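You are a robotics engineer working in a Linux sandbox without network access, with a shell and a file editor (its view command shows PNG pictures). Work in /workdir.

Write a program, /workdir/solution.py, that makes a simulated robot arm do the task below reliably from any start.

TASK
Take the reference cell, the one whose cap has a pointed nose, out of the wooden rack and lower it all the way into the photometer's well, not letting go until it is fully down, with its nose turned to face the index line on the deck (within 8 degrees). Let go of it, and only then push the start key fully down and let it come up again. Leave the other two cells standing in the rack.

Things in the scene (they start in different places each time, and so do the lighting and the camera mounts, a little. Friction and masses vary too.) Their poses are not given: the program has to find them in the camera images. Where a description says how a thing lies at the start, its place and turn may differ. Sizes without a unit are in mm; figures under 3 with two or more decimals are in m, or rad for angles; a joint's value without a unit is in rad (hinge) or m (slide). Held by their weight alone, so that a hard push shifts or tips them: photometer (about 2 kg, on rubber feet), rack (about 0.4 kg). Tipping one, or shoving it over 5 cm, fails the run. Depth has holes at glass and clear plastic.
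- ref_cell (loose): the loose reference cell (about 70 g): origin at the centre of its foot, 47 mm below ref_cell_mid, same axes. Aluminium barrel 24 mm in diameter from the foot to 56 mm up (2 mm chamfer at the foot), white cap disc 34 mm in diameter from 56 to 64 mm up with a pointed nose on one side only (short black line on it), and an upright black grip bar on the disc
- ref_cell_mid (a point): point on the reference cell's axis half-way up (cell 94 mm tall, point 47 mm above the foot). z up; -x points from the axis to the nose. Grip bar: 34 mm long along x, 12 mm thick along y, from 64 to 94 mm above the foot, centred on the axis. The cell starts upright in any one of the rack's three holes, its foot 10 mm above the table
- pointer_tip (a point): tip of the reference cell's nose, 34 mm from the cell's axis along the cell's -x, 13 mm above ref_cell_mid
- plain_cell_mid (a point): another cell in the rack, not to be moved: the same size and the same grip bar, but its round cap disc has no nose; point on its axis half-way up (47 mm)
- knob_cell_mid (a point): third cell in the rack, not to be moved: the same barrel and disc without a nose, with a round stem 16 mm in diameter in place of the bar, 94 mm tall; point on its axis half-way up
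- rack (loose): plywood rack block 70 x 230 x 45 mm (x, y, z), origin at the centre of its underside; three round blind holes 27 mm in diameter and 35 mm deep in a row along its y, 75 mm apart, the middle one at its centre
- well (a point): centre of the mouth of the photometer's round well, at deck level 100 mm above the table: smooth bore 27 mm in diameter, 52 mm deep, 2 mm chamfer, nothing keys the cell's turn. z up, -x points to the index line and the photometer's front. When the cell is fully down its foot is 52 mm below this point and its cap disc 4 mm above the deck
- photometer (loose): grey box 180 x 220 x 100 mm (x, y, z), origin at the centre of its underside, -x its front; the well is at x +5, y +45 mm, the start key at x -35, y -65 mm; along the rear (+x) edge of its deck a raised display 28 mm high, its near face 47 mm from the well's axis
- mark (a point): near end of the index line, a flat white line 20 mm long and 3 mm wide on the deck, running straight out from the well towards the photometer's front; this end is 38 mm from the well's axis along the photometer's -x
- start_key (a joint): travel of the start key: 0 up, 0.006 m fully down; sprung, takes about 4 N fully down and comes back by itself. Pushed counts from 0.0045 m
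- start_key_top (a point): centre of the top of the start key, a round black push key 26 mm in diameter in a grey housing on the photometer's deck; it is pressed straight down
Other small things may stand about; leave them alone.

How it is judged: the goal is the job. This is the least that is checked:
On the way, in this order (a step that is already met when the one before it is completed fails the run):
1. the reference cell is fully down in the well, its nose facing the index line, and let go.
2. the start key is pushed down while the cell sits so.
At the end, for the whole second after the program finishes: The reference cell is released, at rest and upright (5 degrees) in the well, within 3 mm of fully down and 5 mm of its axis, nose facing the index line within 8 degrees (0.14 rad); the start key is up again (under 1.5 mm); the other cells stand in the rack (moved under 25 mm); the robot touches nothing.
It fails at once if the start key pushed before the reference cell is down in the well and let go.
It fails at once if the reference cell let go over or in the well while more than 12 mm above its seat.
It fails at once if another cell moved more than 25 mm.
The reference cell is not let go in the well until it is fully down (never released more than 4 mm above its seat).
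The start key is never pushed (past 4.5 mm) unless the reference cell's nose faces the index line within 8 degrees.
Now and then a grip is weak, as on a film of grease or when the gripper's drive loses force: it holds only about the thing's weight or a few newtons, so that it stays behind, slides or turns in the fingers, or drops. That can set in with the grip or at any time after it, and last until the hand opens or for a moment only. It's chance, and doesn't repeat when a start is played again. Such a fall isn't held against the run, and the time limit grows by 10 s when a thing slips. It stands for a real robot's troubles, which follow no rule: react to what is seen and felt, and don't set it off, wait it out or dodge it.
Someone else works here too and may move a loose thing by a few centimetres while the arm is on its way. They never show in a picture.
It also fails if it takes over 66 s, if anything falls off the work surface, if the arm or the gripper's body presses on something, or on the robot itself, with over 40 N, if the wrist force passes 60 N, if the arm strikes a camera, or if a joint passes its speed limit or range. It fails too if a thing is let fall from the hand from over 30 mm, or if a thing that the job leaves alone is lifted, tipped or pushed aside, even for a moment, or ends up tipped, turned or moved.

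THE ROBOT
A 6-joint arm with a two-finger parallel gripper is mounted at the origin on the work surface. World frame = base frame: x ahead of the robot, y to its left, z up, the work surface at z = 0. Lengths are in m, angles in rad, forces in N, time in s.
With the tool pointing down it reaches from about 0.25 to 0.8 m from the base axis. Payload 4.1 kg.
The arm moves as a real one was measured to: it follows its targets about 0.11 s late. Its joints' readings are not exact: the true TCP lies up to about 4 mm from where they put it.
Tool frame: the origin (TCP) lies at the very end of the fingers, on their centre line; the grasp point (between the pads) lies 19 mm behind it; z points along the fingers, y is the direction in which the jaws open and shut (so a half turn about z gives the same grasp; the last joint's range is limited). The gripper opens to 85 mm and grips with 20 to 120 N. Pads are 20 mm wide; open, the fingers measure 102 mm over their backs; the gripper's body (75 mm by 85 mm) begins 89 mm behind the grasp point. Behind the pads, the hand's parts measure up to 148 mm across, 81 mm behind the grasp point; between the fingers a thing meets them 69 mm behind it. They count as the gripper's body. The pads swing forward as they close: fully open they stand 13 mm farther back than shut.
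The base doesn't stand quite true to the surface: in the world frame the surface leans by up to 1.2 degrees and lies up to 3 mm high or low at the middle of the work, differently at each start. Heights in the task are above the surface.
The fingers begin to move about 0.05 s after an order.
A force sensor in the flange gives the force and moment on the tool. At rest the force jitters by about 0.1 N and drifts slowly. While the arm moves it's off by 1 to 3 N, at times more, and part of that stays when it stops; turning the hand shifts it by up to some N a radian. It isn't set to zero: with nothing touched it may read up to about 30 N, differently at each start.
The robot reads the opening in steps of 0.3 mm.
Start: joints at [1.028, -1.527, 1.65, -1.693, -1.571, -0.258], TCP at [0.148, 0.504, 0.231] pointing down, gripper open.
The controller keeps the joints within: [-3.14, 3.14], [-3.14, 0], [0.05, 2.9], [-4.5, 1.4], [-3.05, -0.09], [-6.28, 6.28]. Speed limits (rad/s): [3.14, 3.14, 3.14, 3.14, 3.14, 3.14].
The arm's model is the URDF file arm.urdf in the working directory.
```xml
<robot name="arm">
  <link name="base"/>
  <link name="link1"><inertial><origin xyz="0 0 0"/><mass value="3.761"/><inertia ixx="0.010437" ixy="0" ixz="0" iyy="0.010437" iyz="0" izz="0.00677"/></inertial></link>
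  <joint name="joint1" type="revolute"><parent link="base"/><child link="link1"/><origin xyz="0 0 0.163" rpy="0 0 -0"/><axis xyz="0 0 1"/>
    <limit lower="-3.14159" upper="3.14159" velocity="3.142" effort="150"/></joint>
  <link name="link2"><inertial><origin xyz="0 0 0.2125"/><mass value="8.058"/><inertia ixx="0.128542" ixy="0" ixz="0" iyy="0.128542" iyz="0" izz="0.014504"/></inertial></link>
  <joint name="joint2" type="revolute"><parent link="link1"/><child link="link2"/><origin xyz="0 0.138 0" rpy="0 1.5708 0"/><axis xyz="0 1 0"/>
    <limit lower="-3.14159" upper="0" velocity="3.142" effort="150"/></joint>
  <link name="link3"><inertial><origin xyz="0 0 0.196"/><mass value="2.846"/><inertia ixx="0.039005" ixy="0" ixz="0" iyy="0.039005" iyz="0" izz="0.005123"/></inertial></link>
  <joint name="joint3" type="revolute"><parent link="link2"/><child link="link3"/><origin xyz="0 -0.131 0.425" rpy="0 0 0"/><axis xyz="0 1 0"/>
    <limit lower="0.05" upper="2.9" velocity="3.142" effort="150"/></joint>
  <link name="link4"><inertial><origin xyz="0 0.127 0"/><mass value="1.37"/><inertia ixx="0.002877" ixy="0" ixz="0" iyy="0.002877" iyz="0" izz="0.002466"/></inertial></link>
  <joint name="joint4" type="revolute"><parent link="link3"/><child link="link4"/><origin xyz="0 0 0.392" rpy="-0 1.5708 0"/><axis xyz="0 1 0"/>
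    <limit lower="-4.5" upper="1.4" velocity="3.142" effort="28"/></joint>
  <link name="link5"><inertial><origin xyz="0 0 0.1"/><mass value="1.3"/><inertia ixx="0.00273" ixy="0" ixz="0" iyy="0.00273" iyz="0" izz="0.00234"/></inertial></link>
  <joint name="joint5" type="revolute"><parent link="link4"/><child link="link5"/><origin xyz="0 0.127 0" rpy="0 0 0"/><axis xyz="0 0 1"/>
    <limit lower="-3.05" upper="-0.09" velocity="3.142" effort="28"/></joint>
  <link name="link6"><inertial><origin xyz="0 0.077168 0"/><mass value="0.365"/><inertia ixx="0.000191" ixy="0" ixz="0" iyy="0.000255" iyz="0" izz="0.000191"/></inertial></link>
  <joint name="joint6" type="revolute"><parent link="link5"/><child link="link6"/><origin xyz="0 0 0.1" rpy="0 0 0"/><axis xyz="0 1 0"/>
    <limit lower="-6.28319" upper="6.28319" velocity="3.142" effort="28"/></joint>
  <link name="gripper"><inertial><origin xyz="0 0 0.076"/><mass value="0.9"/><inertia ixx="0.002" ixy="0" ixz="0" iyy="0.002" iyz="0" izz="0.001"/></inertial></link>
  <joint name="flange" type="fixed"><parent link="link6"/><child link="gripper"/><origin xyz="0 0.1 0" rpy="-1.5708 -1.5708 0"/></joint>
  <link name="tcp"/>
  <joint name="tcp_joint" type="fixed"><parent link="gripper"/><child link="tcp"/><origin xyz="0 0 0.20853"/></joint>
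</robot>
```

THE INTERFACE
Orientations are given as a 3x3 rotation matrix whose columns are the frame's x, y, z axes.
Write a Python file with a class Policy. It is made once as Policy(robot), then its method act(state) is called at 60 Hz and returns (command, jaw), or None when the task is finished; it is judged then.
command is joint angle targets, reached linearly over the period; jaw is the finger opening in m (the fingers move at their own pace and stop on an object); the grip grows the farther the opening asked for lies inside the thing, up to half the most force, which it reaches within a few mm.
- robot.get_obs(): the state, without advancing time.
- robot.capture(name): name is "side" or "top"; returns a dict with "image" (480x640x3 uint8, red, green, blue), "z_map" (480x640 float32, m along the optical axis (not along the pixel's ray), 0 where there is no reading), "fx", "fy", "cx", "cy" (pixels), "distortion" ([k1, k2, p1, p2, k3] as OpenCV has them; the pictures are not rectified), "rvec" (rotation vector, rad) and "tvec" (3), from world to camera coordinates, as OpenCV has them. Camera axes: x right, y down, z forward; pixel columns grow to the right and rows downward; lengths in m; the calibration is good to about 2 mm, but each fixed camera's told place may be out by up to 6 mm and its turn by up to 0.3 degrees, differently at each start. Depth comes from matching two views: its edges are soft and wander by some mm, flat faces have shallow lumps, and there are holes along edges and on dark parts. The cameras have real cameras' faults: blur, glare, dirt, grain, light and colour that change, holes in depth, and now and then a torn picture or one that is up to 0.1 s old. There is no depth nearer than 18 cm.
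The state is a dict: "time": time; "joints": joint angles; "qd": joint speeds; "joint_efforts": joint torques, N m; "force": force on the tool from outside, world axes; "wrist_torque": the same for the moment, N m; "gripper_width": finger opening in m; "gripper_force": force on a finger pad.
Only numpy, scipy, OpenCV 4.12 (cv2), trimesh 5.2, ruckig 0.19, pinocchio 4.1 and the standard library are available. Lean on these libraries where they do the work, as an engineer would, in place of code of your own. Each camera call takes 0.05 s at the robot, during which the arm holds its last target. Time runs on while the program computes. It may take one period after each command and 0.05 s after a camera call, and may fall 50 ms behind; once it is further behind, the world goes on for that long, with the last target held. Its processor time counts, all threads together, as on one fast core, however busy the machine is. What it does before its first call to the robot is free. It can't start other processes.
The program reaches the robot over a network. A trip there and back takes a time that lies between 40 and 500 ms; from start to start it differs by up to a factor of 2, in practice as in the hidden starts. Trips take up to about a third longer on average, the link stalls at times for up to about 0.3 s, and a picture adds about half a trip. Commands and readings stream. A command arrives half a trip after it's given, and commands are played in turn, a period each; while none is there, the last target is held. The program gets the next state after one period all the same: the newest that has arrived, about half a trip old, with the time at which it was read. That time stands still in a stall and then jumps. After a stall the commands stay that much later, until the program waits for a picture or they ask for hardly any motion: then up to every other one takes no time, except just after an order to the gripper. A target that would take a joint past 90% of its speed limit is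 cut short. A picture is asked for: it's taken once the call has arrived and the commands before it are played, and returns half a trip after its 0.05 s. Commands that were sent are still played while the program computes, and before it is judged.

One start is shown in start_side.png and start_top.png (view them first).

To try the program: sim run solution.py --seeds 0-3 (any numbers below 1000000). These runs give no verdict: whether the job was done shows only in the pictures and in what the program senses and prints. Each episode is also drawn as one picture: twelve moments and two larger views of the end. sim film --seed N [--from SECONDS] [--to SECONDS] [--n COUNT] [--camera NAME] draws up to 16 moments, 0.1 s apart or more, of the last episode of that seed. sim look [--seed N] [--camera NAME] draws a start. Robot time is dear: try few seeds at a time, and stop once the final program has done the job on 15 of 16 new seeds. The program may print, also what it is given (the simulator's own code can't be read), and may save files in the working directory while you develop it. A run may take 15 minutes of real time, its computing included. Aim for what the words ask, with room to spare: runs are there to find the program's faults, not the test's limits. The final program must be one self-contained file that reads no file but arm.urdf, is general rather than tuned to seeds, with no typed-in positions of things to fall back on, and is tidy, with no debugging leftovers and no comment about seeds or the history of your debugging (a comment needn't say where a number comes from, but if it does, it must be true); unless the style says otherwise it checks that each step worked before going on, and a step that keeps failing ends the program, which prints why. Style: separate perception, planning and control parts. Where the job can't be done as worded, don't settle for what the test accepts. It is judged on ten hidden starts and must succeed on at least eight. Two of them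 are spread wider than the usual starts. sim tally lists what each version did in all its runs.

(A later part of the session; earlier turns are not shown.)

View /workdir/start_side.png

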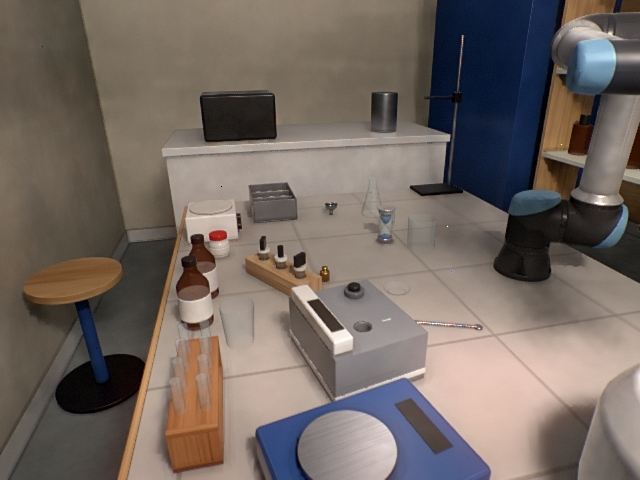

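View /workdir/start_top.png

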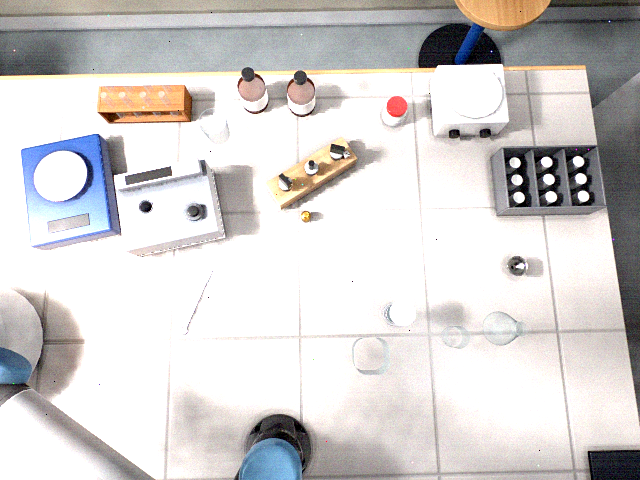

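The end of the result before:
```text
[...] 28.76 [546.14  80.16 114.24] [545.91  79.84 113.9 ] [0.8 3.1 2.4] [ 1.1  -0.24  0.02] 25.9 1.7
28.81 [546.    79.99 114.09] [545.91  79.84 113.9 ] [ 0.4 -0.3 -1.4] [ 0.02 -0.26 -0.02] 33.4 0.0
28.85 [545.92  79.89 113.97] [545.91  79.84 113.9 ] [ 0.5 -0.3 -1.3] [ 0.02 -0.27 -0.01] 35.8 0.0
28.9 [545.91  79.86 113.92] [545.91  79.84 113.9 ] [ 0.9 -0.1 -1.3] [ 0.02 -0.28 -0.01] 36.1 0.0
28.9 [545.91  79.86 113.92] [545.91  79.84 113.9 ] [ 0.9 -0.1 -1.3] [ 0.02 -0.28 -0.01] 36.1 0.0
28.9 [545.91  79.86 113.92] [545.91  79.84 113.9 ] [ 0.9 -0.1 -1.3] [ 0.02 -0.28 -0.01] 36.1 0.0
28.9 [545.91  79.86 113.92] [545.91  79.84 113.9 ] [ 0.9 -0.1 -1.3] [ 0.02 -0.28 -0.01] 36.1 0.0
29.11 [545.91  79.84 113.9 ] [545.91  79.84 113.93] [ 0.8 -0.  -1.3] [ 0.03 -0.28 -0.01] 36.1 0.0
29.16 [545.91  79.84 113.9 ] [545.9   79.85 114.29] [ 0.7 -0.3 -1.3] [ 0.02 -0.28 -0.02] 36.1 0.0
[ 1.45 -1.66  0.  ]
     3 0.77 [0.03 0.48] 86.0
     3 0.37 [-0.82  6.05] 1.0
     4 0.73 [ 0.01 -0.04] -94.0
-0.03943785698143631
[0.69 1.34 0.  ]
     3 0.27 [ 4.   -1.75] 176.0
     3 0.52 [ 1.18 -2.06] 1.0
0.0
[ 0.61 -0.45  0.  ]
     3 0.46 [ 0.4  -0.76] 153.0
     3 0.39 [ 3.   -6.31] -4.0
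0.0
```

```bash
cd /workdir && cat -n solution.py | sed -n 1,620p
```

```bash
cd /workdir && cat dev/ed.py dev/wrap.py dev/u.py dev/t12.py dev/t20.py; ls data; sim tally
```

```text
     1	"""Put the reference cell into the photometer's well, nose to the index line, and push the start key.
     2	
     3	Perception  finds things roughly in the depth and finely by fitting their shapes to the colours.
     4	Planning    matches the top camera to the arm and works out paths, grasps and where to feel next.
     5	Control     streams straight moves and force-guarded descents to the arm.
     6	The task    strings the steps together, checks each one and starts over when one fails.
     7	"""
     8	import copy
     9	from collections import deque
    10	from contextlib import suppress
    11	
    12	import cv2
    13	import numpy as np
    14	import pinocchio as pin
    15	import ruckig
    16	from scipy.optimize import least_squares
    17	from scipy.spatial.transform import Rotation
    18	from scipy.stats import qmc
    19	
    20	cv2.setNumThreads(1)
    21	
    22	# ----------------------------------------------------------------------------------------------
    23	# Geometry (m). A pose is a 4x4 matrix; the bench frame has the work surface at z = 0.
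    24	# ----------------------------------------------------------------------------------------------
    25	CELL_HEIGHT, BARREL_RADIUS = 0.094, 0.012
    26	DISC_RADIUS, DISC_BOTTOM, DISC_TOP = 0.017, 0.056, 0.064
    27	BAR_LENGTH, BAR_THICKNESS = 0.034, 0.012
    28	NOSE_TIP, NOSE_CENTRE = 0.034, 0.023
    29	RACK_SIZE = (0.070, 0.230, 0.045)
    30	RACK_HOLES, RACK_FLOOR = (-0.075, 0.0, 0.075), 0.010
    31	PHOTOMETER_SIZE = (0.180, 0.220, 0.100)
    32	DECK, DISPLAY_TOP, DISPLAY_FRONT = 0.100, 0.128, 0.052
    33	WELL, WELL_RADIUS, WELL_DEPTH = (0.005, 0.045), 0.0135, 0.052
    34	SEAT = DECK - WELL_DEPTH
    35	KEY, KEY_TRAVEL = (-0.035, -0.065), 0.006
    36	INDEX_LINE = ((WELL[0] - 0.058, WELL[0] - 0.038), (WELL[1] - 0.0015, WELL[1] + 0.0015))
    37	# Measured in the camera pictures:
    38	DISPLAY_WINDOW = ((0.059, 0.081), (-0.035, 0.075))
    39	KEY_TOP = 0.122
    40	CAP_RADIUS, CAP_RIM_DROP, CAP_BEHIND_TCP = 0.0375, 0.009, 0.363
    41	# The cap's apparent centre in the frame of joint 5, matched to where the well's walls were felt:
    42	CAP_CENTRE = (0.0022, -0.0545, 0.0967)
    43	
    44	
    45	def pose(x=0.0, y=0.0, z=0.0, yaw=0.0, pitch=0.0, roll=0.0):
    46	    matrix = np.eye(4)
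    47	    matrix[:3, :3] = pin.rpy.rpyToMatrix(float(roll), float(pitch), float(yaw))
    48	    matrix[:3, 3] = x, y, z
    49	    return matrix
    50	
    51	
    52	def pointing(origin, axis):
    53	    """The pose whose z is along a unit vector and whose y is level."""
    54	    return pose(*origin, np.arctan2(axis[1], axis[0]), np.arccos(axis[2]))
    55	
    56	
    57	def transform(matrix, points):
    58	    return np.asarray(points) @ matrix[:3, :3].T + matrix[:3, 3]
    59	
    60	
    61	def yaw_of(matrix):
    62	    return np.arctan2(matrix[1, 0], matrix[0, 0])
    63	
    64	
    65	def wrap(angle):
    66	    return (angle + np.pi) % (2 * np.pi) - np.pi
    67	
    68	
    69	def lattice(*axes):
    70	    return np.stack(np.meshgrid(*axes, indexing="ij"), -1).reshape(-1, len(axes))
    71	
    72	
    73	def ring(radius, heights, x=0.0, y=0.0, count=20):
    74	    angle, z = lattice(np.linspace(0, 2 * np.pi, count, endpoint=False), heights).T
    75	    return np.c_[x + radius * np.cos(angle), y + radius * np.sin(angle), z]
    76	
    77	
    78	def span(half, step):
    79	    count = round(half / step)
    80	    return np.arange(-count, count + 1) * step
    81	
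    82	
    83	class Failure(Exception):
    84	    """A step did not work."""
    85	
    86	
    87	# ----------------------------------------------------------------------------------------------
    88	# Perception
    89	# ----------------------------------------------------------------------------------------------
    90	class Camera:
    91	    """A fixed camera, placed in the bench frame by fitting a plane to the work surface."""
    92	
    93	    def __init__(self, shot):
    94	        self.matrix = np.array([[shot["fx"], 0, shot["cx"]], [0, shot["fy"], shot["cy"]], [0, 0, 1]])
    95	        self.distortion = np.asarray(shot["distortion"], float)
    96	        rows, columns = shot["z_map"].shape
    97	        self.size = columns, rows
    98	        pixels = lattice(np.arange(rows), np.arange(columns))[:, None, ::-1].astype(np.float32)
    99	        rays = cv2.undistortPoints(pixels, self.matrix, self.distortion).reshape(rows, columns, 2)
   100	        rays = np.dstack([rays, np.ones((rows, columns))])
   101	        from_world = np.eye(4)
   102	        from_world[:3, :3] = Rotation.from_rotvec(np.ravel(shot["rvec"])).as_matrix()
   103	        from_world[:3, 3] = np.ravel(shot["tvec"])
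   104	        cloud = (rays * shot["z_map"][..., None])[::3, ::3].reshape(-1, 3)
   105	        self.bench_in_world = self._fit_surface(transform(np.linalg.inv(from_world), cloud))
   106	        self.from_bench = from_world @ self.bench_in_world
   107	        self.position = np.linalg.inv(self.from_bench)[:3, 3]
   108	        self.rays = (rays @ self.from_bench[:3, :3]).astype(np.float32)
   109	
   110	    @staticmethod
   111	    def _fit_surface(cloud):
   112	        cloud = cloud[(np.hypot(*cloud[:, :2].T) < 0.8) & (cloud[:, 0] > 0.15)]
   113	        design = np.c_[cloud[:, :2], np.ones(len(cloud))]
   114	        plane = np.zeros(3)
   115	        for band in (0.025, 0.015, 0.008, 0.005, 0.004):
   116	            near = np.abs(cloud[:, 2] - design @ plane) < band
   117	            if near.sum() < 500:
   118	                raise Failure("the work surface is not in view")
   119	            plane = np.linalg.lstsq(design[near], cloud[near, 2], rcond=None)[0]
   120	        return pose(z=plane[2], pitch=-np.arctan(plane[0]), roll=np.arctan(plane[1]))
   121	
   122	    def project(self, points):
   123	        local = transform(self.from_bench, points)[:, None]
   124	        return cv2.projectPoints(local, np.zeros(3), np.zeros(3), self.matrix, self.distortion)[0][:, 0]
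   125	
   126	    def sees(self, points):
   127	        pixels = self.project(points)
   128	        return bool((pixels > 0).all() and (pixels < self.size).all())
   129	
   130	
   131	class View:
   132	    """The per-pixel median of three pictures, which removes tears and some grain, or one picture."""
   133	
   134	    def __init__(self, camera, shots):
   135	        def median(key):
   136	            a, b, c = (shot[key] for shot in (shots * 3)[:3])
   137	            return np.maximum(np.minimum(a, b), np.minimum(np.maximum(a, b), c))
   138	
   139	        self.camera = camera
   140	        self.image = median("image").astype(np.float32)
   141	        self.depth = np.where(median("z_map") > 0, median("z_map"), np.float32(np.nan))
   142	        self.points = camera.rays * self.depth[..., None] + camera.position.astype(np.float32)
   143	
   144	    def cloud(self):
   145	        return self.points[np.isfinite(self.depth)]
   146	
   147	    def pixels_around(self, points, margin):
   148	        """The pixels within `margin` pixels of the outline of some bench points."""
   149	        hull = cv2.convexHull(np.round(self.camera.project(points)).astype(np.int32))
   150	        mask = np.zeros(self.depth.shape, np.uint8)
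   151	        cv2.fillConvexPoly(mask, hull, 1)
   152	        cv2.polylines(mask, [hull], True, 1, 2 * margin + 1)
   153	        return np.argwhere(mask)[:, ::-1]
   154	
   155	
   156	class HeightMap:
   157	    """Heights above the bench on a grid, searched for the reliefs of known things."""
   158	
   159	    STEP, ORIGIN, SHAPE = 0.003, np.array([0.0, -0.9]), (340, 600)
   160	    UNSEEN = -1.0
   161	
   162	    def __init__(self, cloud):
   163	        index = np.round((cloud[:, :2] - self.ORIGIN) / self.STEP).astype(int)
   164	        inside = ((index > 0) & (index < np.array(self.SHAPE) - 1)).all(1) & (cloud[:, 2] < 0.25)
   165	        heights = np.full(self.SHAPE, self.UNSEEN, np.float32)
   166	        np.maximum.at(heights, tuple(index[inside].T), cloud[inside, 2])
   167	        self.heights = heights
   168	
   169	    def at(self, x, y):
   170	        i = np.clip(((x - self.ORIGIN[0]) / self.STEP + 0.5).astype(np.int32), 0, self.SHAPE[0] - 1)
   171	        j = np.clip(((y - self.ORIGIN[1]) / self.STEP + 0.5).astype(np.int32), 0, self.SHAPE[1] - 1)
   172	        return self.heights[i, j]
   173	
   174	    def places(self, low, high, stride):
   175	        """Grid places within the arm's reach whose height lies in a band."""
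   176	        heights = self.heights[::stride, ::stride]
   177	        places = np.argwhere((heights > low) & (heights < high)) * stride * self.STEP + self.ORIGIN
   178	        return places[np.hypot(*places.T) < 0.85]
   179	
   180	    def new_things(self, before):
   181	        """A map of each cell-sized lump that an earlier map lacks, largest first."""
   182	        ground = cv2.dilate(before.heights, np.ones((3, 3)))
   183	        ground = np.where(ground > self.UNSEEN, ground, cv2.dilate(before.heights, np.ones((15, 15))))
   184	        new = (ground > self.UNSEEN) & (self.heights > ground + 0.012) & (self.heights < DECK + CELL_HEIGHT + 0.01)
   185	        new = cv2.morphologyEx(new.astype(np.uint8), cv2.MORPH_CLOSE, np.ones((3, 3)))
   186	        new = cv2.morphologyEx(new, cv2.MORPH_OPEN, np.ones((3, 3)))
   187	        _, labels, stats, _ = cv2.connectedComponentsWithStats(new)
   188	        areas = stats[:, cv2.CC_STAT_AREA] * self.STEP ** 2
   189	        for label in np.argsort(-areas):
   190	            if 0.0005 < areas[label] < 0.005:
   191	                yield self._with(np.where(labels == label, self.heights, self.UNSEEN))
   192	
   193	    def obstacles(self):
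   194	        """A copy in which wide holes in the depth, such as glassware leaves, count as tall."""
   195	        holes = cv2.morphologyEx((self.heights == self.UNSEEN).astype(np.uint8), cv2.MORPH_OPEN, np.ones((13, 13)))
   196	        return self._with(np.where(holes, 0.15, np.maximum(cv2.medianBlur(self.heights, 3), 0)))
   197	
   198	    def _with(self, heights):
   199	        other = copy.copy(self)
   200	        other.heights = heights
   201	        return other
   202	
   203	    def best(self, relief, places, yaws, tolerance):
   204	        """The (x, y, yaw) at which most points of a relief match the map, and their share."""
   205	        if not len(places):
   206	            return np.zeros(3), 0.0
   207	        places = places.astype(np.float32)
   208	        scores = []
   209	        for yaw in yaws:
   210	            x, y, z = transform(pose(yaw=yaw), relief).astype(np.float32).T
   211	            seen = self.at(places[:, :1] + x, places[:, 1:] + y)
   212	            match = np.maximum(1 - ((seen - z) / tolerance) ** 2, 0)
   213	            if_unseen = np.where(z > 0, 0.3, 0.9)       # the ground beside a thing is often hidden by it
   214	            scores.append(np.where(seen == self.UNSEEN, if_unseen, match).mean(1))
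   215	        turn, place = np.unravel_index(np.argmax(scores), np.shape(scores))
   216	        return np.r_[places[place], yaws[turn]], float(np.max(scores))
   217	
   218	    def search(self, relief, places, yaws, tolerance):
   219	        """The best of some rough poses, improved by climbing to better ones nearby."""
   220	        found, share = self.best(relief[:300], places, yaws, tolerance)
   221	        for _ in range(8):
   222	            start = found
   223	            nearby = start[:2] + lattice(span(0.009, 0.003), span(0.009, 0.003))
   224	            found, share = self.best(relief, nearby, start[2] + span(0.075, 0.025), tolerance)
   225	            if np.allclose(found, start, atol=1e-4):
   226	                break
   227	        return found, share
   228	
   229	
   230	def scatter(half_x, half_y, count):
   231	    """Evenly scattered points in a rectangle; any leading part of them is even as well."""
   232	    return ((qmc.Halton(2, scramble=False).random(count) * 2 - 1) * (half_x, half_y)).T
   233	
   234	
   235	def photometer_relief():
   236	    x, y = scatter(0.105, 0.125, 900)
   237	    on_box = (np.abs(x) < PHOTOMETER_SIZE[0] / 2) & (np.abs(y) < PHOTOMETER_SIZE[1] / 2)
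   238	    z = on_box * np.where(x > DISPLAY_FRONT, DISPLAY_TOP, DECK)
   239	    return np.c_[x, y, z]
   240	
   241	
   242	def rack_relief():
   243	    x, y = scatter(0.048, 0.128, 900)
   244	    on_block = (np.abs(x) < RACK_SIZE[0] / 2) & (np.abs(y) < RACK_SIZE[1] / 2)
   245	    from_hole = np.hypot(x[:, None], y[:, None] - RACK_HOLES).min(1)
   246	    return np.c_[x, y, on_block * RACK_SIZE[2]][from_hole > 0.022]
   247	
   248	
   249	def coverage(camera, vertices, pixels):
   250	    """How much of each pixel the blurred silhouette of a convex solid covers."""
   251	    corners = camera.project(vertices)
   252	    hull = corners[cv2.convexHull(corners.astype(np.float32), returnPoints=False)[:, 0]]
   253	    edges = np.roll(hull, -1, 0) - hull
   254	    normals = np.c_[edges[:, 1], -edges[:, 0]] / np.linalg.norm(edges, axis=1)[:, None]
   255	    outside = pixels @ normals.T - (hull * normals).sum(1)
   256	    return 0.5 - 0.5 * np.tanh(outside.max(1) / 0.8)
   257	
   258	
   259	class Patch:
   260	    """A piece of picture, explained as convex solids before a ground, each plain or evenly shaded.
   261	
   262	    `hidden` masks pixels to leave out, `earlier` is a view that shows the ground's pattern,
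   263	    and `channel` is one more image to explain along with the colours.
   264	    """
   265	
   266	    def __init__(self, view, solids, placed, hidden=None, earlier=None, channel=None):
   267	        pixels = view.pixels_around(transform(placed, np.vstack(solids)), 3)
   268	        if hidden is not None:
   269	            pixels = pixels[~hidden[pixels[:, 1], pixels[:, 0]]]
   270	        if len(pixels) < 30:
   271	            raise Failure("a thing is out of the camera's sight")
   272	        at = pixels[:, 1], pixels[:, 0]
   273	        self.camera, self.solids, self.pixels = view.camera, solids, pixels
   274	        self.colours = np.sqrt(view.image[at])
   275	        self.ground = np.c_[np.ones(len(pixels)), (pixels - pixels.mean(0)) / 10]
   276	        if earlier is not None:
   277	            self.ground = np.c_[self.ground, np.sqrt(earlier.image[at])]
   278	        if channel is not None:
   279	            self.colours = np.c_[self.colours, channel[at]]
   280	        self.shaded = [coverage(self.camera, transform(placed, solid), pixels).sum() > 250 for solid in solids]
   281	        self.spread = np.linalg.norm(self._unexplained(self.ground)) + 0.05 * np.sqrt(len(pixels))
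   282	
   283	    def _unexplained(self, layers):
   284	        normal = layers.T @ layers + 1e-3 * np.eye(layers.shape[1])
   285	        return (self.colours - layers @ np.linalg.solve(normal, layers.T @ self.colours)).ravel()
   286	
   287	    def residual(self, placed):
< truncated lines 288-361 >
...8), 0.015)
   362	    if share < 0.55:
   363	        raise Failure("the rack was not found")
   364	    return pose(x, y, yaw=yaw)
   365	
   366	
   367	def fit_standing(view, rough, solids, starts):
   368	    def place(values):
   369	        return rough @ pose(values[0], values[1], yaw=values[2])
   370	
   371	    patch = Patch(view, solids, rough)
   372	    values, quality = fit_patches([patch], place, (0.001, 0.001, 0.04), starts)
   373	    return place(values), quality
   374	
   375	
   376	def nose_evidence(view, cell):
   377	    """About 1 if a raised, uncoloured nose shows over the wood where this cell's would be, else 0."""
   378	    ground = RACK_SIZE[2]
   379	    pixels = view.pixels_around(transform(cell, np.vstack([DISC, NOSE])), 4)
   380	    nose, disc, bar = (coverage(view.camera, transform(cell, solid), pixels) for solid in (NOSE, DISC, BAR))
   381	    colours = view.image[pixels[:, 1], pixels[:, 0]]
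   382	    heights = view.points[pixels[:, 1], pixels[:, 0], 2]
   383	
   384	    def warmth(weights):
   385	        red, green, blue = weights @ colours
   386	        return (red - blue) / (red + green + blue + 1e-6)
   387	
   388	    on_nose = (nose * (1 - bar) * (1 - disc)) ** 3
   389	    on_ground = (np.abs(heights - ground) < 0.008) * (1 - nose) * (1 - disc) * (1 - bar)
   390	    known = np.isfinite(heights)
   391	    rise = np.average(heights[known] - ground, weights=on_nose[known] + 1e-9) / (cell[2, 3] + DISC_TOP - ground)
   392	    pale = (warmth(on_ground) - warmth(on_nose)) / max(warmth(on_ground) - warmth((disc * (1 - bar)) ** 3), 0.02)
   393	    return min(rise, pale) * (0.6 + 0.4 * np.sum(nose * (1 - bar)) / nose.sum())
   394	
   395	
   396	def standing_near(heights, spot):
   397	    """Rough pose of whatever cell stands with its foot near a spot, or None."""
   398	    near = spot[:2] + lattice(span(0.021, 0.003), span(0.021, 0.003))
   399	    tall = near[heights.at(*near.T) > spot[2] + DISC_TOP - 0.006]
   400	    return pose(*tall.mean(0), spot[2]) if len(tall) >= 15 else None
   401	
   402	
   403	def inspect_hole(view, heights, spot):
   404	    """Evidence that it is the reference cell that stands in a hole of the rack, and its pose if so."""
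   405	    rough = standing_near(heights, spot)
   406	    if rough is None:
   407	        return 0.0, None
   408	    cell, with_bar = fit_standing(view, rough, [DISC, BAR, BAR_TOP],
   409	                                  lattice(span(0.003, 0.003), span(0.003, 0.003), np.arange(9) * np.pi / 9))
   410	    _, with_stem = fit_standing(view, rough, [DISC, STEM, STEM[1::2]],
   411	                                lattice(span(0.006, 0.002), span(0.006, 0.002), (0.0,)))
   412	    if with_bar < with_stem + 0.07 or np.linalg.norm(cell[:3, 3] - rough[:3, 3]) > 0.008:
   413	        return 0.0, None
   414	    evidence, cell = max(((nose_evidence(view, end), end) for end in (cell, cell @ pose(yaw=np.pi))),
   415	                         key=lambda item: item[0])
   416	    return evidence, fit_standing(view, cell, [NOSE, DISC, BAR, BAR_TOP], [np.zeros(3)])[0]
   417	
   418	
   419	def distance_to_cell(points):
   420	    """Signed distance from the reference cell's surface to points in its own frame."""
   421	    def block(*excess):
   422	        excess = np.array(excess)
   423	        return np.linalg.norm(np.maximum(excess, 0), axis=0) + np.minimum(excess.max(0), 0)
   424	
   425	    def slab(low, high):
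   426	        return np.maximum(low - z, z - high)
   427	
   428	    x, y, z = points.T
   429	    radius = np.hypot(x, y)
   430	    return np.min([
   431	        block(radius - BARREL_RADIUS, slab(0.0, DISC_TOP)),
   432	        block(radius - DISC_RADIUS, slab(DISC_BOTTOM, DISC_TOP)),
   433	        block((np.abs(x + NOSE_CENTRE) + np.abs(y) - NOSE_TIP + NOSE_CENTRE) * 0.7, slab(DISC_BOTTOM, DISC_TOP)),
   434	        block(np.abs(x) - BAR_LENGTH / 2, np.abs(y) - BAR_THICKNESS / 2, slab(DISC_BOTTOM, CELL_HEIGHT))], axis=0)
   435	
   436	
   437	def fit_surface(points, place, count):
   438	    """The pose from `place`, which takes `count` lengths, that lays the cell under depth points, and the misfit."""
   439	    fit = least_squares(lambda values: distance_to_cell(transform(np.linalg.inv(place(values)), points)),
   440	                        np.zeros(count), x_scale=0.003, loss="cauchy", f_scale=0.003, max_nfev=20)
   441	    return place(fit.x), np.sqrt(2 * fit.cost / len(points))
   442	
   443	
   444	def fit_lone_standing(view, rough):
   445	    """The rough pose of the reference cell standing on its own, turned to fit the depth, and the misfit."""
   446	    cloud = view.cloud().astype(float)
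   447	    cloud = cloud[(np.linalg.norm(cloud[:, :2] - rough[:2, 3], axis=1) < NOSE_TIP + 0.004)
   448	                  & (cloud[:, 2] > rough[2, 3] + DISC_BOTTOM + 0.002)]
   449	    if len(cloud) < 30:
   450	        raise Failure("the standing cell shows too little in the depth")
   451	    fits = [fit_surface(cloud, lambda values: rough @ pose(values[0], values[1], yaw=turn + 50 * values[2]), 3)
   452	            for turn in np.arange(8) * np.pi / 4]
   453	    cell, misfit = min(fits, key=lambda item: item[1])
   454	    return pose(*rough[:3, 3], yaw_of(cell)), misfit
   455	
   456	
   457	def fit_lying(points, brightness):
   458	    """Pose of a cell that lies, flat or propped up, under some depth points, and the misfit."""
   459	    centre = points.mean(0)
   460	    along = np.linalg.svd(points - centre, full_matrices=False)[2][0]
   461	    fits = []
   462	    for sign, roll in lattice((1, -1), (-1.3, 0.0, 1.3)):
   463	        start = pointing(centre - (0, 0, 0.008), sign * along) @ pose(yaw=roll)
   464	        cell, misfit = fit_surface(points, lambda values: (
   465	            start @ pose(*(values * (1, 1, 1, 50, 20, 20))) @ pose(z=-0.55 * CELL_HEIGHT)), 6)
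   466	        on_bar = transform(np.linalg.inv(cell), points)[:, 2] > DISC_TOP + 0.005
   467	        bar_is_dark = 0 < on_bar.mean() < 1 and np.median(brightness[on_bar]) < np.median(brightness[~on_bar])
   468	        fits.append((cell, misfit * (1.0 if bar_is_dark else 1.3)))
   469	    return min(fits, key=lambda item: item[1])
   470	
   471	
   472	def find_stray_cell(view, heights, before, route):
   473	    """Pose of the cell where, since an earlier height map, it has come to rest near a route."""
   474	    x, y, z = np.moveaxis(np.nan_to_num(view.points), -1, 0)
   475	    for lump in heights.new_things(before):
   476	        on_lump = np.abs(lump.at(x, y) - z) < 0.004
   477	        centre = view.points[on_lump, :2].mean(0)
   478	        if np.linalg.norm(route - centre, axis=1).min() > 0.25 or np.linalg.norm(centre) < 0.25:
   479	            continue
   480	        below = np.median(before.at(x[on_lump], y[on_lump]))
   481	        ground = min((0.0, RACK_SIZE[2], DECK), key=lambda level: abs(level - below))
   482	        rough = standing_near(heights, np.r_[centre, ground])
   483	        tall = abs(np.percentile(z[on_lump], 95) - ground - CELL_HEIGHT) < 0.012
   484	        compact = np.ptp(view.points[on_lump, :2], axis=0).max() < 0.07
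   485	        if rough is not None and tall and compact:
   486	            cell, misfit = fit_lone_standing(view, rough)
   487	        else:
   488	            cell, misfit = fit_lying(view.points[on_lump].astype(float), view.image[on_lump].mean(1))
   489	        if misfit < 0.0035:
   490	            return cell
   491	    raise Failure("the dropped cell was not found")
   492	
   493	
   494	def behind_fingers(view, tool):
   495	    """Mask of the pixels that the fingers may cover."""
   496	    fingers = lattice((-0.012, 0.012), (-0.017, 0.017), (-0.07, 0.001))
   497	    mask = np.zeros(view.depth.shape, bool)
   498	    mask[tuple(view.pixels_around(transform(tool, fingers), 0)[:, ::-1].T)] = True
   499	    return mask
   500	
   501	
   502	def match_barrel(camera, silhouette, place):
   503	    """The (x, z, pitch) for `place` at which the barrel best fills a silhouette, and how well it does."""
   504	    middle = place(np.zeros(3))
   505	    across = np.cross((0, 0, 1), transform(np.linalg.inv(middle), camera.position))
   506	    side, height = lattice((-0.018, -0.008, 0.0, 0.008, 0.018), np.arange(-0.018, 0.045, 0.004)).T
   507	    probes = side[:, None] * across / np.linalg.norm(across) + height[:, None] * (0, 0, 1)
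   508	    inside = (np.abs(side) < BARREL_RADIUS) & (height > -0.005)
   509	    slides, swings = lattice(span(0.018, 0.003), np.arange(-0.027, 0.007, 0.003)), span(0.72, 0.06)
   510	    shifts = camera.project(transform(middle, np.insert(slides, 1, 0.0, axis=1))) - camera.project([middle[:3, 3]])
   511	    matches = []
   512	    for pitch in swings:
   513	        where = camera.project(transform(place((0.0, 0.0, pitch)), probes)) + shifts[:, None]
   514	        seen = cv2.remap(silhouette, where.astype(np.float32), None, cv2.INTER_LINEAR)
   515	        matches.append(seen[:, inside].mean(1) - seen[:, ~inside].mean(1))
   516	    swing, slide = np.unravel_index(np.argmax(matches), np.shape(matches))
   517	    return np.r_[slides[slide], swings[swing]], np.max(matches)
   518	
   519	
   520	def measure_held_cell(view, earlier, expected, tool):
   521	    """Pose of the cell between the fingers, where it can slide and swing in one plane only."""
   522	    hinge = (DISC_TOP + CELL_HEIGHT) / 2
   523	    at_hinge, to_foot = expected @ pose(z=hinge), pose(z=-hinge)
   524	
   525	    def place(values):
   526	        return at_hinge @ pose(x=values[0], z=values[1], pitch=values[2]) @ to_foot
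   527	
   528	    local = transform(np.linalg.inv(expected), view.points)
   529	    in_plane = (np.abs(local[..., 1]) < 0.028) & (view.points[..., 2] > DISPLAY_TOP + 0.005)
   530	    silhouette = np.where(np.isnan(view.depth), 0.2, in_plane).astype(np.float32)
   531	    start, match = match_barrel(view.camera, silhouette, place)
   532	    if match < 0.5:
   533	        raise Failure("the cell was not seen between the fingers")
   534	    patch = Patch(view, [BARREL, NOSE, DISC, BAR], place(start), behind_fingers(view, tool), earlier, 2 * silhouette)
   535	    values, _ = fit_patches([patch], place, (0.001, 0.001, 0.02),
   536	                            start + lattice(span(0.003, 0.003), span(0.003, 0.003), span(0.06, 0.06)))
   537	    cell = place(values)
   538	    x, y, z = transform(np.linalg.inv(cell), view.points[in_plane]).T
   539	    at_tip = (np.abs(z - (DISC_BOTTOM + DISC_TOP) / 2) < 0.008) & (np.abs(y) < 0.012) & (
   540	        np.abs(np.abs(x) - NOSE_TIP) < 0.009)
   541	    backwards = np.sum(at_tip & (x > 0)) > 6 + 3 * np.sum(at_tip & (x < 0))
   542	    return cell @ pose(yaw=np.pi * backwards)
   543	
   544	
   545	def measure_seated_cell(view, photometer, tool=None):
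   546	    """How far the cell in the well is above its seat and, unless `tool` grips it, how it is turned."""
   547	    seat = photometer @ pose(*WELL, SEAT)
   548	
   549	    def place(values):
   550	        return seat @ pose(x=values[0], z=values[1], yaw=values[2] if tool is None else 0.0)
   551	
   552	    patch = Patch(view, [NOSE, DISC, BAR], seat, None if tool is None else behind_fingers(view, tool))
   553	    values, quality = fit_patches([patch], place, (0.001, 0.001, 0.04),
   554	                                  lattice((0.0,), np.arange(0, 0.02, 0.002), span(0.3, 0.15)))
   555	    if quality < 0.4:
   556	        raise Failure("the cell was not seen in the well")
   557	    return values[1], wrap(yaw_of(place(values)) - yaw_of(seat))
   558	
   559	
   560	def find_wrist_cap(view, expected):
   561	    """Centre of the flat top of the wrist's round cap near an expected place, or None.
   562	
   563	    The depth gives it roughly; the far half of its rim, unless glare hides it, gives it finely.
   564	    """
   565	    camera = view.camera
   566	    if not camera.sees(expected + ring(CAP_RADIUS + 0.012, (0.0,))):
   567	        return None
   568	    cloud = view.cloud()
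   569	    cloud = cloud[np.abs(cloud[:, 2] - expected[2]) < 0.02]
   570	    reach = np.linalg.norm(cloud[:, :2] - expected[:2], axis=1)
   571	    if np.sum(reach < 0.016) < 150:
   572	        return None
   573	    top = np.median(cloud[reach < 0.016, 2])
   574	    rough = np.r_[cloud[(reach < CAP_RADIUS + 0.015) & (cloud[:, 2] > top - 0.004), :2].mean(0), top]
   575	    away = np.arctan2(*(rough - camera.position)[1::-1]) + span(1.6, 0.07)
   576	    outward = np.c_[np.cos(away), np.sin(away), np.zeros(len(away))]
   577	
   578	    def colours(centres, radius):
   579	        rim = (centres[:, None] + radius * outward).reshape(-1, 3) - (0, 0, CAP_RIM_DROP)
   580	        where = camera.project(rim).astype(np.float32).reshape(len(centres), -1, 2)
   581	        return cv2.remap(view.image, where, None, cv2.INTER_LINEAR)
   582	
   583	    centres = rough + lattice(span(0.005, 0.0004), span(0.005, 0.0004), (0.0,))
   584	    contrast = np.linalg.norm(colours(centres, CAP_RADIUS + 0.001) - colours(centres, CAP_RADIUS - 0.001), axis=2)
   585	    best = np.argmax(np.sqrt(contrast).mean(1))
   586	    return centres[best] if np.percentile(contrast[best], 30) > 12 else rough
   587	
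   588	
   589	def has_moved(before, after, thing, size, hand):
   590	    """Whether depth readings on and beside a box-shaped thing have changed, the hand aside."""
   591	    half = np.array(size[:2]) / 2 + 0.03
   592	    box = transform(thing, lattice((-half[0], half[0]), (-half[1], half[1]), (0.0, DISPLAY_TOP)))
   593	    left, top, width, height = cv2.boundingRect(before.pixels_around(box, 0).astype(np.int32))
   594	    region = np.s_[top:top + height, left:left + width]
   595	
   596	    def near(view):
   597	        local = np.abs(transform(np.linalg.inv(thing), view.points[region]))
   598	        return (local[..., :2] < half).all(-1) & (local[..., 2] < DISPLAY_TOP + 0.005)
   599	
   600	    farther = after.depth[region] - before.depth[region]
   601	    off_hand = np.linalg.norm(after.points[region][..., :2] - hand[:2, 3], axis=-1) > 0.08
   602	    changed = ((farther > 0.015) & near(before)) | ((farther < -0.015) & near(after) & off_hand)
   603	    count = cv2.morphologyEx(changed.astype(np.uint8), cv2.MORPH_OPEN, np.ones((3, 3))).sum()
   604	    return count > 40
   605	
   606	
   607	# ----------------------------------------------------------------------------------------------
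   608	# Planning
   609	# ----------------------------------------------------------------------------------------------
   610	POINT_DOWN = pose(roll=np.pi)
   611	GRIP_HEIGHT = DISC_TOP + 0.005          # of the finger tips above the cell's foot
   612	TRAVEL_HEIGHT = DISPLAY_TOP + GRIP_HEIGHT + 0.030
   613	JAW_OPEN = 0.036
   614	
   615	
   616	def raised(matrix, height):
   617	    return pose(z=height) @ matrix
   618	
   619	
   620	def at_height(matrix, height):
```

```text
s=open('/workdir/solution.py').read()
def between(a,b,new):
    global s
    i=s.index(a); j=s.index(b,i) if b else len(s); s=s[:i]+new+s[j:]
def rep(a,b):
    global s
    assert a in s,a
    s=s.replace(a,b)
def save(): open('/workdir/solution.py','w').write(s); open('/workdir/dev/test.py','w').write(s+open('/workdir/dev/wrap.py').read())


# ---- development harness ----
import sys,pickle,time,traceback
np.set_printoptions(suppress=True,linewidth=200,precision=1)
WEAK=[False];DUMPED=[];LOG=[];SHOTS=[];JOB=[]
def T_(): return '%.1f'%JOB[0].arm.state['time']
_ji=Job.__init__
def ji(s,*a): _ji(s,*a); JOB.append(s)
Job.__init__=ji
_look=Job.look
def look(s,name,*a):
    import sys
    v=_look(s,name,*a); SHOTS.append(dict(name=name,by=sys._getframe(1).f_code.co_name,state=s.arm.state,image=v.image.astype(np.uint8),z_map=(np.nan_to_num(v.depth).clip(0,6)*1e4).astype(np.uint16),P=s.photometer,PS=s.photometer_from_side,grip=s.grip,here=None if s.hand_eye is None else s.here)); return v
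Job.look=look
_ci=Camera.__init__; FIRST=[]
def ci(s,shot): FIRST.append(shot); _ci(s,shot)
Camera.__init__=ci
def spy(name,fmt):
    f=globals()[name]
    def g(*a,**k):
        r=f(*a,**k); print(T_(),' ',name,fmt(r,*a)); return r
    globals()[name]=g
def held(r,v,e,ex,t):
    d=np.linalg.inv(ex)@r; return d[:3,3]*1e3, round(np.degrees(np.arcsin(d[0,2])),1), 'F',round(JOB[0].arm.state['gripper_force'])
spy('measure_held_cell',held)
spy('measure_seated_cell',lambda r,*a:np.array([r[0]*1e3,np.degrees(r[1])]))
spy('fit_lying',lambda r,*a:(r[0][:3,3]*1e3,r[0][:3,2],round(r[1]*1e3,2)))
spy('inspect_hole',lambda r,*a:round(float(r[0]),2))
spy('find_wrist_cap',lambda r,v,e:None if r is None else (r-e)*1e3)
_low=Arm.lower
def low(s,*a):
    r=yield from _low(s,*a); j=JOB[0]
    if r is not None: print(T_(),'  stop',j.foot_offset(r)*1e3 if j.grip is not None else j.hand_eye.to_bench(r)[2,3].round(4),s.force)
    return r
Arm.lower=low
PROBE=False
_sr=Job.seat_and_release
def sr(s):
    arm=s.arm
    if PROBE:
        yield from arm.settle(); c=[]
        for ax in (0,1):
            r=[]; d0=s.photometer[:3,ax]
            for sg in (1,-1):
                for i in range(120):
                    yield arm.command(pose(*(sg*d0*.004/60))@arm.target)
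                    if sg*arm.force@d0<-1.5: break
                r.append(s.foot_offset(arm.tool)[ax]); yield arm.command(arm.tool)
            c.append(np.mean(r)); yield from arm.move(pose(*(d0*(c[-1]-s.foot_offset(arm.target)[ax])))@arm.target); yield from arm.settle()
        print(T_(),'  TRUE',np.array(c)*1e3,'well',transform(s.photometer,(*WELL,0))*1e3,'yaw',round(np.degrees(yaw_of(s.photometer))))
    yield from _sr(s)
Job.seat_and_release=sr
_act=Policy.act
def act(s,st):
    try: c=_act(s,st)
    except Exception: print(traceback.format_exc()); c=None
    if c is not None and st['time']>74.5: c=None
    if c is not None and st['time']>64 and not DUMPED: DUMPED.append(1); pickle.dump((LOG,SHOTS[:30],FIRST),open('/workdir/data/late_%d.pkl'%(time.time()*1000%1e9),'wb'))
    if c is None:
        n='/workdir/data/r_%d.pkl'%(time.time()*1000%1e9); print(T_(),n); pickle.dump((LOG,SHOTS[:30],FIRST),open(n,'wb'))
    else:
        LOG.append((st,c)); weak=JOB[0].grip is not None and c[1]==0 and st['gripper_force']<35
        if weak!=WEAK[0]: WEAK[0]=weak; print(T_(),'  grip force',round(st['gripper_force'],1),round(st['gripper_width']*1e3,1))
    return c
Policy.act=act
import sys,pickle,glob,time,gzip; sys.path.insert(0,'.')
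import solution
from solution import *
np.set_printoptions(suppress=True,linewidth=200,precision=2)
def draw(view,T,solids,c,half,s):
    u,v=view.camera.project(transform(T,[c]))[0].round().astype(int)
    im=cv2.resize(cv2.getRectSubPix(view.image.astype(np.uint8),(2*half,2*half),(u-.5,v-.5))[...,::-1],None,fx=s,fy=s,interpolation=cv2.INTER_CUBIC)
    for so in solids:
        p=(view.camera.project(transform(T,so))-(u-half,v-half)+.5)*s-.5
        cv2.polylines(im,[cv2.convexHull(p.round().astype(np.int32))],True,(0,0,255),1)
    return im
def load(f):
    log,shots,first=pickle.load((gzip.open if f.endswith('gz') else open)(f,'rb')); cams=dict(top=Camera(first[0]),side=Camera(first[1]))
    for s in shots:
        if s['z_map'].dtype==np.uint16: s['z_map']=s['z_map'].astype(np.float32)/1e4
        s['view']=View(cams[s['name']],[s]*3)
    return log,shots
def sheet(name,ims,n):
    while len(ims)%n: ims.append(ims[0]*0)
    cv2.imwrite(f'pics/{name}.png',np.vstack([np.hstack(ims[i:i+n]) for i in range(0,len(ims),n)]))
from u import *
K=Kinematics(); ims=[]
_f=solution.fit_lying
def f_(*a):
    r=_f(*a); print('    misfit',r[1],len(a[0])); return r
solution.fit_lying=f_
for f in sorted(glob.glob('data/r_2183*.pkl')):
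    log,shots=load(f); print(f); first=None
    for s in shots:
        v=s['view']
        try:
            if s['by']=='survey' and s['name']=='top':
                H=HeightMap(v.cloud()); P=find_photometer(v,H); R=find_rack(H)
                ev=[inspect_hole(v,H,transform(R,(0,y,.01))) for y in RACK_HOLES]; c=max(ev,key=lambda e:e[0])[1]
                print('  top',transform(P,(*WELL,0))[:2]*1e3,np.degrees(yaw_of(P)).round(1),np.array([e[0] for e in ev]),None if c is None else (c[:2,3]*1e3,np.degrees(yaw_of(c)).round(1)))
                if first is None: first=(v.cloud(),P,H)
                elif 'r_2183' in f and sum(standing_near(H,transform(R,(0,y,.01))) is not None for y in RACK_HOLES)<3:
                    cloud,P0,_=first; local=transform(np.linalg.inv(P0),cloud); on=(np.abs(local[:,:2])<(.1,.12)).all(1)
                    t=time.process_time(); c=find_stray_cell(v,H,HeightMap(np.where(on[:,None],transform(P,local),cloud)),np.linspace(R[:2,3],P[:2,3],10)); print('   stray',c[:3,3]*1e3,c[:3,2],time.process_time()-t)
                    ims.append(draw(v,c,[BARREL,NOSE,DISC,BAR],(0,0,.047),35,6))
                    if c[2,2]<.5:
                        t=time.process_time(); g,r=RightingPlanner(K,HandEye(v.camera),H).plan(c,P,s['state']['joints']); print('   plan',g[:3,2],r[:3,3],r[:3,2],time.process_time()-t)
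            elif s['name']=='side' and s['by'] in('survey','line_up','seat_and_release','press_key'):
                PS=find_photometer(v,HeightMap(v.cloud()),P); print('  side',s['by'],transform(PS,(*WELL,0))[:2]*1e3,np.degrees(yaw_of(PS)).round(1))
            elif s['name']=='top' and s['by'] in('calibrate_near_well','pick'):
                e=transform(np.linalg.inv(v.camera.bench_in_world),K.cap(s['state']['joints'])); r=find_wrist_cap(v,e); print('  cap',None if r is None else (r-e)*1e3)
        except Failure as e: print('  FAIL',s['name'],s['by'],e)
sheet('z',ims,4)
v=shots[0]['view']; c=v.cloud(); c=c[(c[:,0]>.18)&(c[:,0]<.5)&(c[:,1]>.45)&(c[:,2]>.03)&(c[:,2]<.4)]; print(np.percentile(c,[1,50,99],axis=0))
from u import *
_fs=solution.fit_standing
def fs(v,rough,so,st):
    r=_fs(v,rough,so,st); print('    ',len(so),round(r[1],2),(r[0]-rough)[:2,3]*1e3,np.degrees(yaw_of(r[0])).round()); return r
solution.fit_standing=fs
v=load('data/r_221057829.pkl')[1][0]['view']; H=HeightMap(v.cloud()); R=find_rack(H)
for y in RACK_HOLES:
    sp=transform(R,(0,y,.01)); print((standing_near(H,sp)[:3,3]-sp)*1e3); print(inspect_hole(v,H,sp)[0])
cap0.pkl
cap1.pkl
cap2.pkl
cap3.pkl
cap4.pkl
cap5.pkl
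cap6.pkl
cap7.pkl
poses.pkl
r_217687977.pkl
r_217939216.pkl
r_217950613.pkl
r_217952118.pkl
r_217960460.pkl
r_218370879.pkl
r_218384523.pkl
r_218395597.pkl
r_218966632.pkl
r_218984205.pkl
r_218986787.pkl
r_219001884.pkl
r_219295242.pkl
r_219299413.pkl
r_219868628.pkl
r_219869397.pkl
r_219869455.pkl
r_219889756.pkl
r_220129634.pkl
r_220134380.pkl
r_221057829.pkl
r_221120875.pkl
r_221135772.pkl
run_216627482.pkl
run_216628589.pkl
run_216957731.pkl
run_216970055.pkl
run_217015146.pkl
sweep_216786623.pkl
sweep_216786939.pkl
sweep_216786952.pkl
versions 1-3: 9 runs
version 4, dev/v1.py: 2 runs, on seeds 0-1; peak wrist force 18 N, highest fall 0 mm, largest shift of a thing to be left alone 7 mm
version 5, dev/sweep.py: 3 runs, on seeds 0-2; peak wrist force 5 N, highest fall 0 mm, largest shift of a thing to be left alone 0 mm
version 6, dev/v1.py: 4 runs, on seeds 0-3; peak wrist force 36 N, highest fall 0 mm, largest shift of a thing to be left alone 2 mm
version 7, dev/test.py: 4 runs, on seeds 0-3; peak wrist force 16 N, highest fall 0 mm, largest shift of a thing to be left alone 2 mm
version 8, dev/test.py: 4 runs, on seeds 4-7; peak wrist force 16 N, highest fall 0 mm, largest shift of a thing to be left alone 3 mm
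version 9, dev/testdrop.py: 4 runs, on seeds 8-11; peak wrist force 92 N, highest fall 85 mm, largest shift of a thing to be left alone 9 mm
version 10, dev/testdrop.py: 4 runs, on seeds 8-11; peak wrist force 20 N, highest fall 58 mm, largest shift of a thing to be left alone 0 mm
version 11, dev/testturn.py: 2 runs, on seeds 1-2; peak wrist force 39 N, highest fall 0 mm, largest shift of a thing to be left alone 1 mm
version 12, dev/testslip.py: 4 runs, on seeds 12-15; peak wrist force 22 N, highest fall 0 mm, largest shift of a thing to be left alone 0 mm
version 13, dev/teststay.py: 2 runs, on seeds 14-15; peak wrist force 19 N, highest fall 12 mm, largest shift of a thing to be left alone 0 mm
version 14, solution.py as it stands: 8 runs, on seeds 100-107; peak wrist force 23 N, highest fall 0 mm, largest shift of a thing to be left alone 0 mm
version 15, dev/test2.py: 3 runs, on seeds 100-102; peak wrist force 19 N, highest fall 0 mm, largest shift of a thing to be left alone 0 mm
```

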